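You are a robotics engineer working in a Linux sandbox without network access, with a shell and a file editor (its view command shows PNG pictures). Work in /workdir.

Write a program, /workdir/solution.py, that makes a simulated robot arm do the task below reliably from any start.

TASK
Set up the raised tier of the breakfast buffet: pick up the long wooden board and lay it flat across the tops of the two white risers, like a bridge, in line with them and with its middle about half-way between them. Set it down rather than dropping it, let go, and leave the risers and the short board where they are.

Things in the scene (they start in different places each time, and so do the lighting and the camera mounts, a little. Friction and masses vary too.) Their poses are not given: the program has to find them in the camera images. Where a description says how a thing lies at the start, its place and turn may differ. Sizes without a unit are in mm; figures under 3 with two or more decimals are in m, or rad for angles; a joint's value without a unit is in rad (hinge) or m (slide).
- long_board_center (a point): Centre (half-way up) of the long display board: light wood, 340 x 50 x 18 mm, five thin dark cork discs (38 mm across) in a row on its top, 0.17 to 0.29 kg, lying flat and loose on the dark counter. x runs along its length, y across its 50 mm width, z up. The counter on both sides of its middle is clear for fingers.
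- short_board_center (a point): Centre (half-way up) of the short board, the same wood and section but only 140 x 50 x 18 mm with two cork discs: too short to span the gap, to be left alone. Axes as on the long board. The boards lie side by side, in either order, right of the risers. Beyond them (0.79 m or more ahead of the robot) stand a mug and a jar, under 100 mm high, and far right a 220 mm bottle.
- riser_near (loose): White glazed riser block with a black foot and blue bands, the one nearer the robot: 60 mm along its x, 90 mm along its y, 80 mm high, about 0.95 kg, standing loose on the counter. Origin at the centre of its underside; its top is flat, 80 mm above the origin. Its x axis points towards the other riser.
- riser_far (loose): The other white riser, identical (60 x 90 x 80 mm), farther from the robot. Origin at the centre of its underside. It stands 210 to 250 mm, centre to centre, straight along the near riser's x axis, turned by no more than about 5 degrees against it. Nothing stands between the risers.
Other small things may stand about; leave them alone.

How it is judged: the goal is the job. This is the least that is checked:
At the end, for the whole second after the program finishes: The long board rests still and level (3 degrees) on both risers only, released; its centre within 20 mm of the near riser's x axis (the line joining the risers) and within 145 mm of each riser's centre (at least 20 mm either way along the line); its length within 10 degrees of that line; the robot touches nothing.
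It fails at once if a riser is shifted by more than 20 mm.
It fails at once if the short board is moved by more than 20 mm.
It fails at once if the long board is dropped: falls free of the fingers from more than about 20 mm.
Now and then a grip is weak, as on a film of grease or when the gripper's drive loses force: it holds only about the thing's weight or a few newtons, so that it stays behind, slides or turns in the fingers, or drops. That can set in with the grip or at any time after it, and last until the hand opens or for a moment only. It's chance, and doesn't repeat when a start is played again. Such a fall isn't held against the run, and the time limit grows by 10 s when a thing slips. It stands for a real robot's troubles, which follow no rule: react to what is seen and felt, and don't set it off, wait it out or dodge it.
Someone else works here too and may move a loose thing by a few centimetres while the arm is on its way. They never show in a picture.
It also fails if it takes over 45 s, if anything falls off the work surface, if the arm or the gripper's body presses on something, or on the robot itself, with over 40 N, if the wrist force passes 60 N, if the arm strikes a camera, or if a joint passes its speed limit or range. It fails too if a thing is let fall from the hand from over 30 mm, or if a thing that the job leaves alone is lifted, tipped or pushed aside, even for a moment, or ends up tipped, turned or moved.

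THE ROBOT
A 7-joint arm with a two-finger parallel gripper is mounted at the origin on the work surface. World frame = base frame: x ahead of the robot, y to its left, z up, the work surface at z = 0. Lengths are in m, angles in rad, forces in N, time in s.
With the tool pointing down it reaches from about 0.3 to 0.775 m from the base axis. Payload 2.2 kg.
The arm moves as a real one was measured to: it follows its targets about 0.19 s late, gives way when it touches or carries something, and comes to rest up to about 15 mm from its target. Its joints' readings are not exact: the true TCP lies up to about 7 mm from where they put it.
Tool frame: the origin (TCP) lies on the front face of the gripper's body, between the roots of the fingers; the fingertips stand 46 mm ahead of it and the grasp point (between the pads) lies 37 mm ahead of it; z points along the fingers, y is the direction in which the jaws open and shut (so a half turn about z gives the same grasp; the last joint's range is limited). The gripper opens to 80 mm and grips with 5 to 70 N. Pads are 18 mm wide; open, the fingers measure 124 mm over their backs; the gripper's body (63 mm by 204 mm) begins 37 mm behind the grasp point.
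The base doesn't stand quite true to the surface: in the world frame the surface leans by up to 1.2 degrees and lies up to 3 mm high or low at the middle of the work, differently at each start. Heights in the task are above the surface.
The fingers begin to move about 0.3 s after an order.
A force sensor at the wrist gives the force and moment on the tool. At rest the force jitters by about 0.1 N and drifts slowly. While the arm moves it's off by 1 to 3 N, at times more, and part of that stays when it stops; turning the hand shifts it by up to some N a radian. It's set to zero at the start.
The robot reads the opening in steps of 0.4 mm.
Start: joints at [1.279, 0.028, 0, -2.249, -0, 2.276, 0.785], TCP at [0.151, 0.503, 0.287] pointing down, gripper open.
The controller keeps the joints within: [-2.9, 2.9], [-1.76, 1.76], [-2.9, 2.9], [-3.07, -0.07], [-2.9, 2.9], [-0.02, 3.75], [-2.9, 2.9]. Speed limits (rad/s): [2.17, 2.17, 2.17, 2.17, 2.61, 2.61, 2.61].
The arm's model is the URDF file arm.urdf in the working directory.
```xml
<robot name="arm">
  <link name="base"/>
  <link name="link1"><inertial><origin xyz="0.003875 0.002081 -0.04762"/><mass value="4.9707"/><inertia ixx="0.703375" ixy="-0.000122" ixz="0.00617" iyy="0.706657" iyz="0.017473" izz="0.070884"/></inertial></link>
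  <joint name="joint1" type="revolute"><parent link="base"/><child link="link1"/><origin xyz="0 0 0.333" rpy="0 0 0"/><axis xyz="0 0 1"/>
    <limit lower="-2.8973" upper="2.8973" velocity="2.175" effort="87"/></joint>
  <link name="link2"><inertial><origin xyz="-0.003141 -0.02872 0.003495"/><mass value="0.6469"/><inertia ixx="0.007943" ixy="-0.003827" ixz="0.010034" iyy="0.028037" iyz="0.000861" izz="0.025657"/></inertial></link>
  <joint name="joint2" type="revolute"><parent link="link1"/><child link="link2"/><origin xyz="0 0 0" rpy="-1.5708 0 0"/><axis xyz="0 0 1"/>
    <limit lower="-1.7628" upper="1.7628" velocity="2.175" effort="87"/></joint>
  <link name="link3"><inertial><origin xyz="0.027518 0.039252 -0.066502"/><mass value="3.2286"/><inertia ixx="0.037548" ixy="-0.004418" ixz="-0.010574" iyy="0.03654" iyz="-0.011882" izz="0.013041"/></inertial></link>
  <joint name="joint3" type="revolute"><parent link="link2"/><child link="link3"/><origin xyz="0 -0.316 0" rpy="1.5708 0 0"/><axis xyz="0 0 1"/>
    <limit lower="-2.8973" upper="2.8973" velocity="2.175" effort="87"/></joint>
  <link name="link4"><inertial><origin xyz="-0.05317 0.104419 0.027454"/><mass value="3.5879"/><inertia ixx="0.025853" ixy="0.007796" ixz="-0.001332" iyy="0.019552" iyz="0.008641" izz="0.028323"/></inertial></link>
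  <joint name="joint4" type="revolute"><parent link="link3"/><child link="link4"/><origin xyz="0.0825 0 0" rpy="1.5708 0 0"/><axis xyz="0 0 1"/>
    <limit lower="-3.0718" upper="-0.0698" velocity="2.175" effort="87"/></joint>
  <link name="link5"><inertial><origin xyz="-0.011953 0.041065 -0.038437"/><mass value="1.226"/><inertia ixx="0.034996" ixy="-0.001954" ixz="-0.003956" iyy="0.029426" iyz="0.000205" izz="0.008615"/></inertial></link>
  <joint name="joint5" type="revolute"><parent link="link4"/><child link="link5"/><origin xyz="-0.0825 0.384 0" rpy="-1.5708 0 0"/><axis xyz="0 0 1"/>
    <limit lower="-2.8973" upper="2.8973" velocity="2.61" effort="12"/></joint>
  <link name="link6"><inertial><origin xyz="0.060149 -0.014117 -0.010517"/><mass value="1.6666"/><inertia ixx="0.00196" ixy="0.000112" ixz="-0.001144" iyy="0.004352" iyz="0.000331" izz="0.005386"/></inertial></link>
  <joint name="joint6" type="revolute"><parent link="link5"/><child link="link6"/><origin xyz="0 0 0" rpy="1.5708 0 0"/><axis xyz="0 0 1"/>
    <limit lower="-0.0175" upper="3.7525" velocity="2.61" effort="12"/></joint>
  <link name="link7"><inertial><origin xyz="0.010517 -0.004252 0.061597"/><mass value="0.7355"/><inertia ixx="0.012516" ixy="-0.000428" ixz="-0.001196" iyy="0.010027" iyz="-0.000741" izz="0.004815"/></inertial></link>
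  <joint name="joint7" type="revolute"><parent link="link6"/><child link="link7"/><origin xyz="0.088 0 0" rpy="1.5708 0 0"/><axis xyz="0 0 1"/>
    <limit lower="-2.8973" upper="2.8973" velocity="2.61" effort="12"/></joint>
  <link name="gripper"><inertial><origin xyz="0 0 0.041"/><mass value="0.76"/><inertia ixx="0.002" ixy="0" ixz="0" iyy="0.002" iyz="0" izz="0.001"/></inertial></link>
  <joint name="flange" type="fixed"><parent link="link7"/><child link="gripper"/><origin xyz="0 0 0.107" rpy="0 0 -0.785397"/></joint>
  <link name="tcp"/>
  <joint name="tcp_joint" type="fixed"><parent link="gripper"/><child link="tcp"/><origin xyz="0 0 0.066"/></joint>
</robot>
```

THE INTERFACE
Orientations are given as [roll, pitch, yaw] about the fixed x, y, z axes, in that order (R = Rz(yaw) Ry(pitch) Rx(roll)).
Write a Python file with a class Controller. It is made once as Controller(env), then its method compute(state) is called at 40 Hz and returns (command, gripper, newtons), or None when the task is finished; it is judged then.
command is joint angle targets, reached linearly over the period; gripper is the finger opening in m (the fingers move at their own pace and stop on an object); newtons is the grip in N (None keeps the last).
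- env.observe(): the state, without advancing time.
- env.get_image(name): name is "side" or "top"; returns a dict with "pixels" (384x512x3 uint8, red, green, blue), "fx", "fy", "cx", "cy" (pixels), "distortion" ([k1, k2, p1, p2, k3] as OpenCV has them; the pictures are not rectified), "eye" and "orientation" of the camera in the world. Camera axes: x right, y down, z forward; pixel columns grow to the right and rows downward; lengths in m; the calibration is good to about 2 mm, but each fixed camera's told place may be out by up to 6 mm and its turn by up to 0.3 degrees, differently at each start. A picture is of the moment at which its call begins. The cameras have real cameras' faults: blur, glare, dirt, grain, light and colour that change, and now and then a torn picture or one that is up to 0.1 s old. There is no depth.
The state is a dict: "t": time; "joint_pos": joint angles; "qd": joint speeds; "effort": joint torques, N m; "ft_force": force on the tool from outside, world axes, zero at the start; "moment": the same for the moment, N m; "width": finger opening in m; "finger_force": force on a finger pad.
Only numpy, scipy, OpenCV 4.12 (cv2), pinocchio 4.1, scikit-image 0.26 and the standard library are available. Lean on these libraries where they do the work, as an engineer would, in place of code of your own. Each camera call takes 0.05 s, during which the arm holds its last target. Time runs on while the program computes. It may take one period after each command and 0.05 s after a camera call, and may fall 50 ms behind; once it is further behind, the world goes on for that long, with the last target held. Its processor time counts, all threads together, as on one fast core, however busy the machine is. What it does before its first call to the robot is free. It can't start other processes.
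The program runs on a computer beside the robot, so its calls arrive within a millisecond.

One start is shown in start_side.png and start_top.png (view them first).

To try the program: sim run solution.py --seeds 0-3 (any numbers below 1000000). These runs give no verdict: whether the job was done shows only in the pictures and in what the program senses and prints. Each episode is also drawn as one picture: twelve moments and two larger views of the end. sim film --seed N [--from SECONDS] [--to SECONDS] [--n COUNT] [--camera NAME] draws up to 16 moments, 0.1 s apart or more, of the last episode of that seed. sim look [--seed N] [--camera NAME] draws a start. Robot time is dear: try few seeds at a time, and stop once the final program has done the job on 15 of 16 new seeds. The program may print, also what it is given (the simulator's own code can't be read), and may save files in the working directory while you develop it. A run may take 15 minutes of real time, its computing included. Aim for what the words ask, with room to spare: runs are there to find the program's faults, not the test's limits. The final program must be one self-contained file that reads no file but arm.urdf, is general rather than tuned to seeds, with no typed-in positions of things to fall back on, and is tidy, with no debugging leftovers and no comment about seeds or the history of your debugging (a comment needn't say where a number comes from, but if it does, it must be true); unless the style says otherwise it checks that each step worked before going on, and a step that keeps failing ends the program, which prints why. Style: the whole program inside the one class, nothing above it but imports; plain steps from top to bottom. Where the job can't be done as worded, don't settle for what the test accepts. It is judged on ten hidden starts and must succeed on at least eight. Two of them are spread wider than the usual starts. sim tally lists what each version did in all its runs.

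View /workdir/start_side.png

View /workdir/start_top.png

```bash
cd /workdir; ls -la; sim --help; sim run --help; sim look --help; nproc; python3 -V
```

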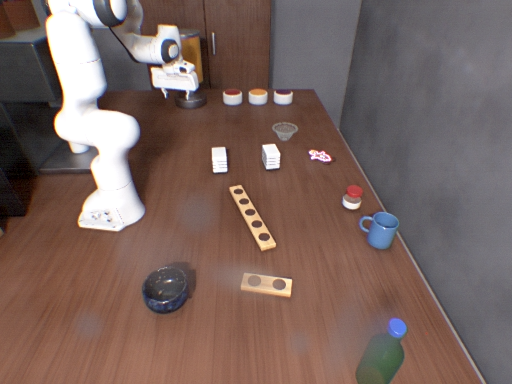

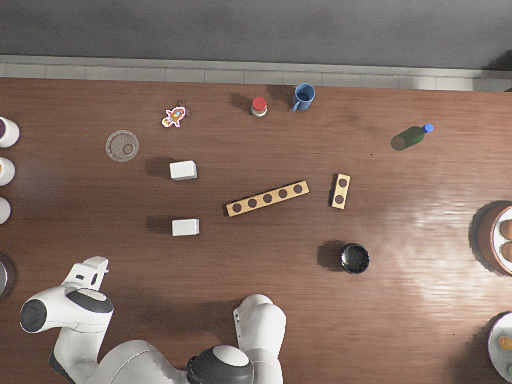

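```text
total 648
drwxr-xr-x  3 agent agent   4096 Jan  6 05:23 .
drwxr-xr-x 23 root  root    4096 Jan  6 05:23 ..
-rw-r--r--  1 agent agent   3570 Jan  1  1970 arm.urdf
drwxr-xr-x  2 agent agent   4096 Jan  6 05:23 pics
-rw-r--r--  1 agent agent 277361 Jan  1  1970 start_side.png
-rw-r--r--  1 agent agent 365921 Jan  1  1970 start_top.png
usage: sim [-h] {run,look,film,tally} ...

positional arguments:
  {run,look,film,tally}

options:
  -h, --help            show this help message and exit
usage: sim run [-h] [--seeds SEEDS] [--film] program

positional arguments:
  program

options:
  -h, --help     show this help message and exit
  --seeds SEEDS
  --film
usage: sim look [-h] [--seed SEED] [--camera CAMERA]

options:
  -h, --help       show this help message and exit
  --seed SEED
  --camera CAMERA
4
Python 3.13.15
```

```bash
cd /workdir; mkdir -p dev; cat > dev/cap.py <<'E'
import numpy as np, pickle, time, os
class Controller:
    def __init__(s, env):
        d={'top':[], 'side':[]}
        for i in range(4):
            for n in d: d[n].append(env.get_image(n))
        d['state']=env.observe()
        print(d['state'])
        for n in ('top','side'): print({k:v for k,v in d[n][0].items() if k!='pixels'})
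        i=0
        while os.path.exists(f'/workdir/dev/cap{i}.pkl'): i+=1
        pickle.dump(d,open(f'/workdir/dev/cap{i}.pkl','wb')); print('saved',i)
    def compute(s, st): return None
E
sim run dev/cap.py --seeds 0-1; sim look --seed 2; ls pics dev; sim tally
```

```text
seed 0: ran (1.7 s)
  peaks (forces smoothed over 0.04 s; joint_speed as a share of its limit): {'wrist_N': 0.03, 'joint_speed': 0.0}
  printed:
    {'t': 0.4, 'joint_pos': array([ 1.27890919e+00,  2.67056340e-02, -5.44864189e-05, -2.24801221e+00,
           -3.67390466e-06,  2.27646116e+00,  7.85402011e-01]), 'qd': array([ 5.18138968e-04, -8.46915098e-04, -5.90709266e-04,  1.77707073e-03,
            1.80435831e-03,  5.81890674e-05,  7.36606195e-04]), 'effort': array([ -0.0850402 , -29.18954176,  -0.0539037 ,  20.60019653,
             0.47741542,   2.20362977,  -0.03529283]), 'ft_force': array([0.06917496, 0.11454024, 0.1205907 ]), 'moment': array([ 9.49227729e-05,  4.36082391e-03, -3.07023761e-03]), 'finger_force': 0.0, 'width': 0.080608}
    {'fx': 293.384, 'fy': 293.432, 'cx': 256.524, 'cy': 185.292, 'distortion': array([-3.283e-02,  3.659e-02, -2.300e-04,  3.000e-05, -1.260e-02]), 'eye': array([0.36879541, 0.00920969, 1.17528219]), 'orientation': array([-3.01850644,  0.00913633, -1.57813235])}
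    {'fx': 313.92800000000005, 'fy': 313.528, 'cx': 257.972, 'cy': 191.51600000000002, 'distortion': array([-5.412e-02,  6.110e-02, -9.800e-04, -9.000e-05, -2.060e-02]), 'eye': array([ 0.43352741, -0.88674237,  0.72563382]), 'orientation': array([-2.21471393, -0.0054239 , -0.08046682])}
    saved 1
seed 1: ran (1.7 s)
  peaks (forces smoothed over 0.04 s; joint_speed as a share of its limit): {'wrist_N': 0.03, 'joint_speed': 0.0}
  printed:
    {'t': 0.4, 'joint_pos': array([ 1.27889984e+00,  2.67091853e-02,  4.39737124e-05, -2.24799603e+00,
           -5.83504751e-06,  2.27647604e+00,  7.85385192e-01]), 'qd': array([ 7.56317287e-04, -7.50958751e-04,  3.33631238e-04, -2.62608638e-04,
           -6.16643345e-05,  8.69499459e-04,  1.46145800e-03]), 'effort': array([ -0.47264145, -28.81908494,  -0.42770064,  20.7709584 ,
             0.48500381,   2.23392816,  -0.03359469]), 'ft_force': array([ 0.21416408,  0.03999814, -0.02760944]), 'moment': array([ 0.00370475, -0.00196659,  0.00190037]), 'finger_force': 0.0, 'width': 0.080608}
    {'fx': 293.384, 'fy': 293.432, 'cx': 256.524, 'cy': 185.292, 'distortion': array([-3.283e-02,  3.659e-02, -2.300e-04,  3.000e-05, -1.260e-02]), 'eye': array([0.37068023, 0.03417632, 1.19598099]), 'orientation': array([-3.02549469e+00,  1.92730836e-03, -1.59086560e+00])}
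    {'fx': 313.92800000000005, 'fy': 313.528, 'cx': 257.972, 'cy': 191.51600000000002, 'distortion': array([-5.412e-02,  6.110e-02, -9.800e-04, -9.000e-05, -2.060e-02]), 'eye': array([ 0.4452436 , -0.86345858,  0.74939519]), 'orientation': array([-2.24169061,  0.03896178, -0.10213381])}
    saved 0
2 run
picture: /workdir/pics/look_1.png
dev:
cap.py
cap0.pkl
cap1.pkl

pics:
look_1.png
version 1, dev/cap.py: 2 runs, on seeds 0-1; peak wrist force 0 N, highest fall 0 mm, largest shift of a thing to be left alone 0 mm
The program as it stands hasn't run.
```

```bash
cd /workdir; for s in 3 4 5 6 7 8 9 10 11; do sim look --seed $s; done; python3 -c "
import cv2,glob
for f in sorted(glob.glob('pics/*')): print(f,cv2.imread(f).shape)"
```

View /workdir/pics/look_1.png

```text
picture: /workdir/pics/look_2.png
picture: /workdir/pics/look_3.png
picture: /workdir/pics/look_4.png
picture: /workdir/pics/look_5.png
picture: /workdir/pics/look_6.png
picture: /workdir/pics/look_7.png
picture: /workdir/pics/look_8.png
picture: /workdir/pics/look_9.png
picture: /workdir/pics/look_10.png
pics/look_1.png (384, 512, 3)
pics/look_10.png (384, 512, 3)
pics/look_2.png (384, 512, 3)
pics/look_3.png (384, 512, 3)
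pics/look_4.png (384, 512, 3)
pics/look_5.png (384, 512, 3)
pics/look_6.png (384, 512, 3)
pics/look_7.png (384, 512, 3)
pics/look_8.png (384, 512, 3)
pics/look_9.png (384, 512, 3)
```

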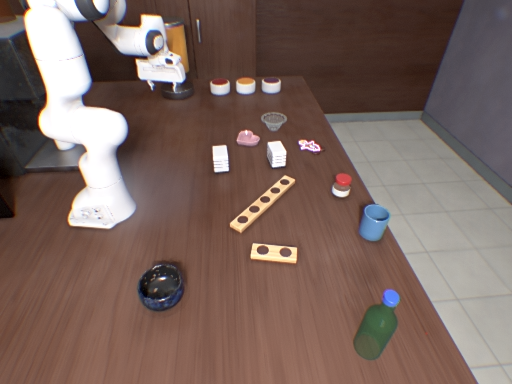

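```bash
cd /workdir; for s in 3 4 5 6 7 8 9 10 11; do sim look --seed $s --camera top; done >/dev/null; python3 -c "
import cv2,numpy as np
for o,n in ((2,'s'),(11,'t')):
  I=[cv2.imread(f'pics/look_{i}.png') for i in range(o,o+9)]
  cv2.imwrite(f'dev/m{n}.png',np.vstack([np.hstack(I[i:i+3]) for i in (0,3,6)]))"
```

View /workdir/dev/ms.png

View /workdir/dev/mt.png

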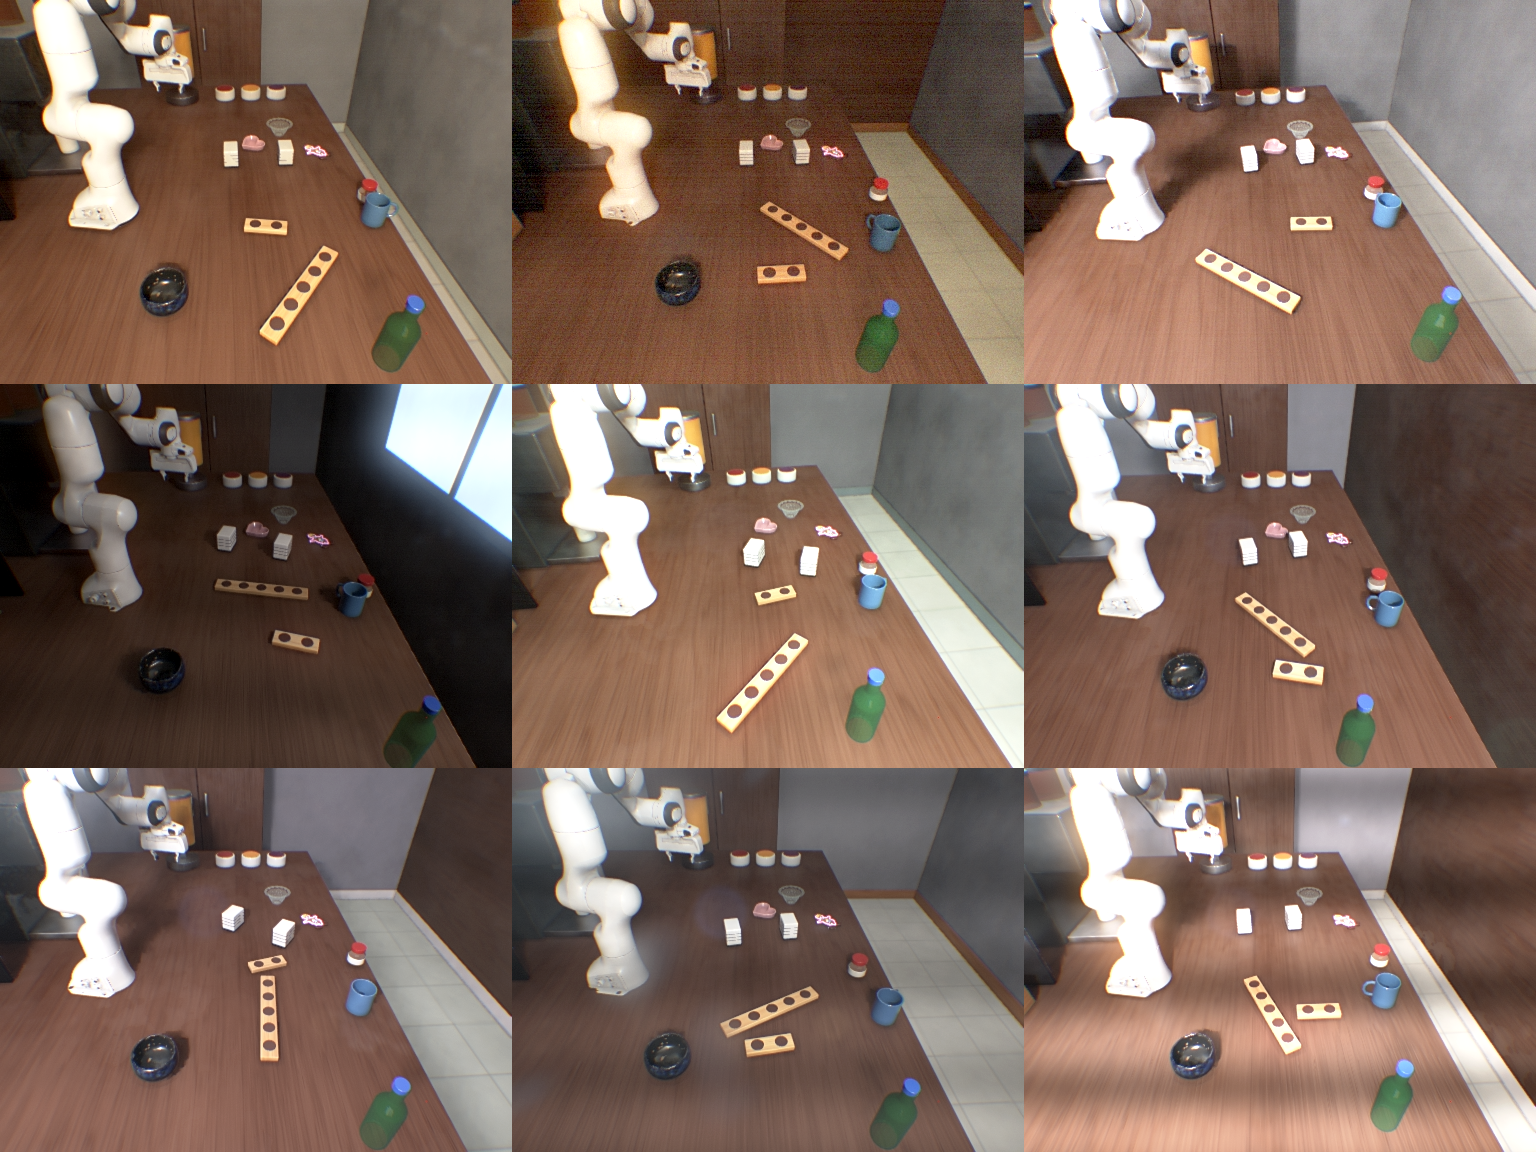

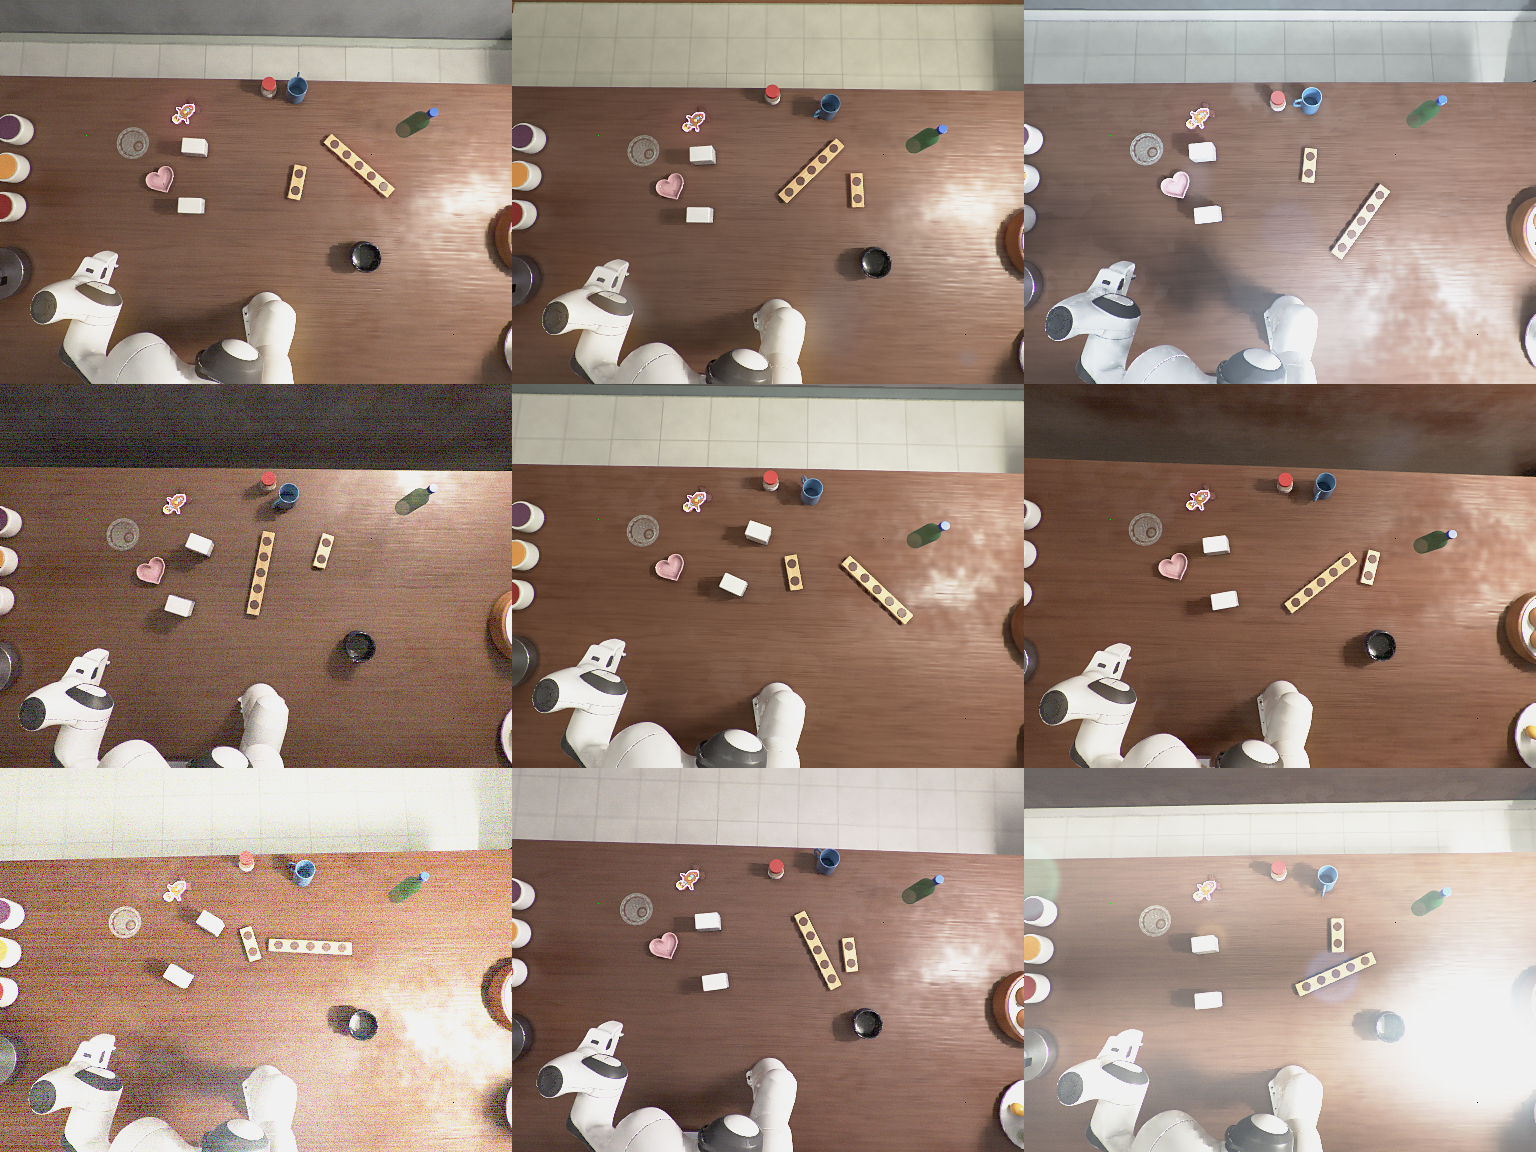

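```bash
cd /workdir; sed -i '/print(d\[/d;/for n in (.top.,.side.): print/d' dev/cap.py; sed -i "s#        i=0#        i=int(abs(d['top'][0]['eye'][0])*1e8)%100000#" dev/cap.py; sim run dev/cap.py --seeds 2-19 | grep saved | awk '{print $2}' > dev/ids; cd dev; mv cap0.pkl t; mv cap1.pkl cap0.pkl; mv t cap1.pkl; n=2; for i in $(cat ids); do mv cap$i.pkl cap$n.pkl; n=$((n+1)); done; ls
cat > z.py <<'E'
import pickle,cv2,numpy as np
from scipy.spatial.transform import Rotation as Ro
def proj(c,P):
    R=Ro.from_euler('xyz',c['orientation']).as_matrix()
    K=np.array([[c['fx'],0,c['cx']],[0,c['fy'],c['cy']],[0,0,1]])
    return cv2.projectPoints((P-c['eye'])@R,np.zeros(3),np.zeros(3),K,c['distortion'])[0][:,0]
def rect(d,n,z,x0,x1,y0,y1,r):
    im=np.median([c['pixels'] for c in d[n]],0).astype(np.uint8)
    X,Y=np.meshgrid(np.arange(x1,x0,-r),np.arange(y1,y0,-r),indexing='ij')
    uv=proj(d[n][0],np.stack([X,Y,X*0+z],-1).reshape(-1,3)).reshape(*X.shape,2).astype(np.float32)
    return cv2.remap(im,uv,None,cv2.INTER_CUBIC)[...,::-1]
if __name__=='__main__':
  rows=[]
  for i in (0,3,9):
    d=pickle.load(open(f'cap{i}.pkl','rb'))
    a=[rect(d,n,.018,.35,.8,-.5,.12,.00125) for n in ('top','side')]
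    s=np.median([c['pixels'] for c in d['side']],0).astype(np.uint8)[125:185,205:305,::-1]
    rows.append(np.hstack(a+[cv2.resize(s,(600,a[0].shape[0]),interpolation=cv2.INTER_CUBIC)]))
  cv2.imwrite('z.png',np.vstack(rows))
E
python3 z.py
```

View /workdir/dev/z.png

```text
cap.py
cap0.pkl
cap1.pkl
cap10.pkl
cap11.pkl
cap12.pkl
cap13.pkl
cap14.pkl
cap15.pkl
cap16.pkl
cap17.pkl
cap18.pkl
cap19.pkl
cap2.pkl
cap3.pkl
cap4.pkl
cap5.pkl
cap6.pkl
cap7.pkl
cap8.pkl
cap9.pkl
ids
ms.png
mt.png
```

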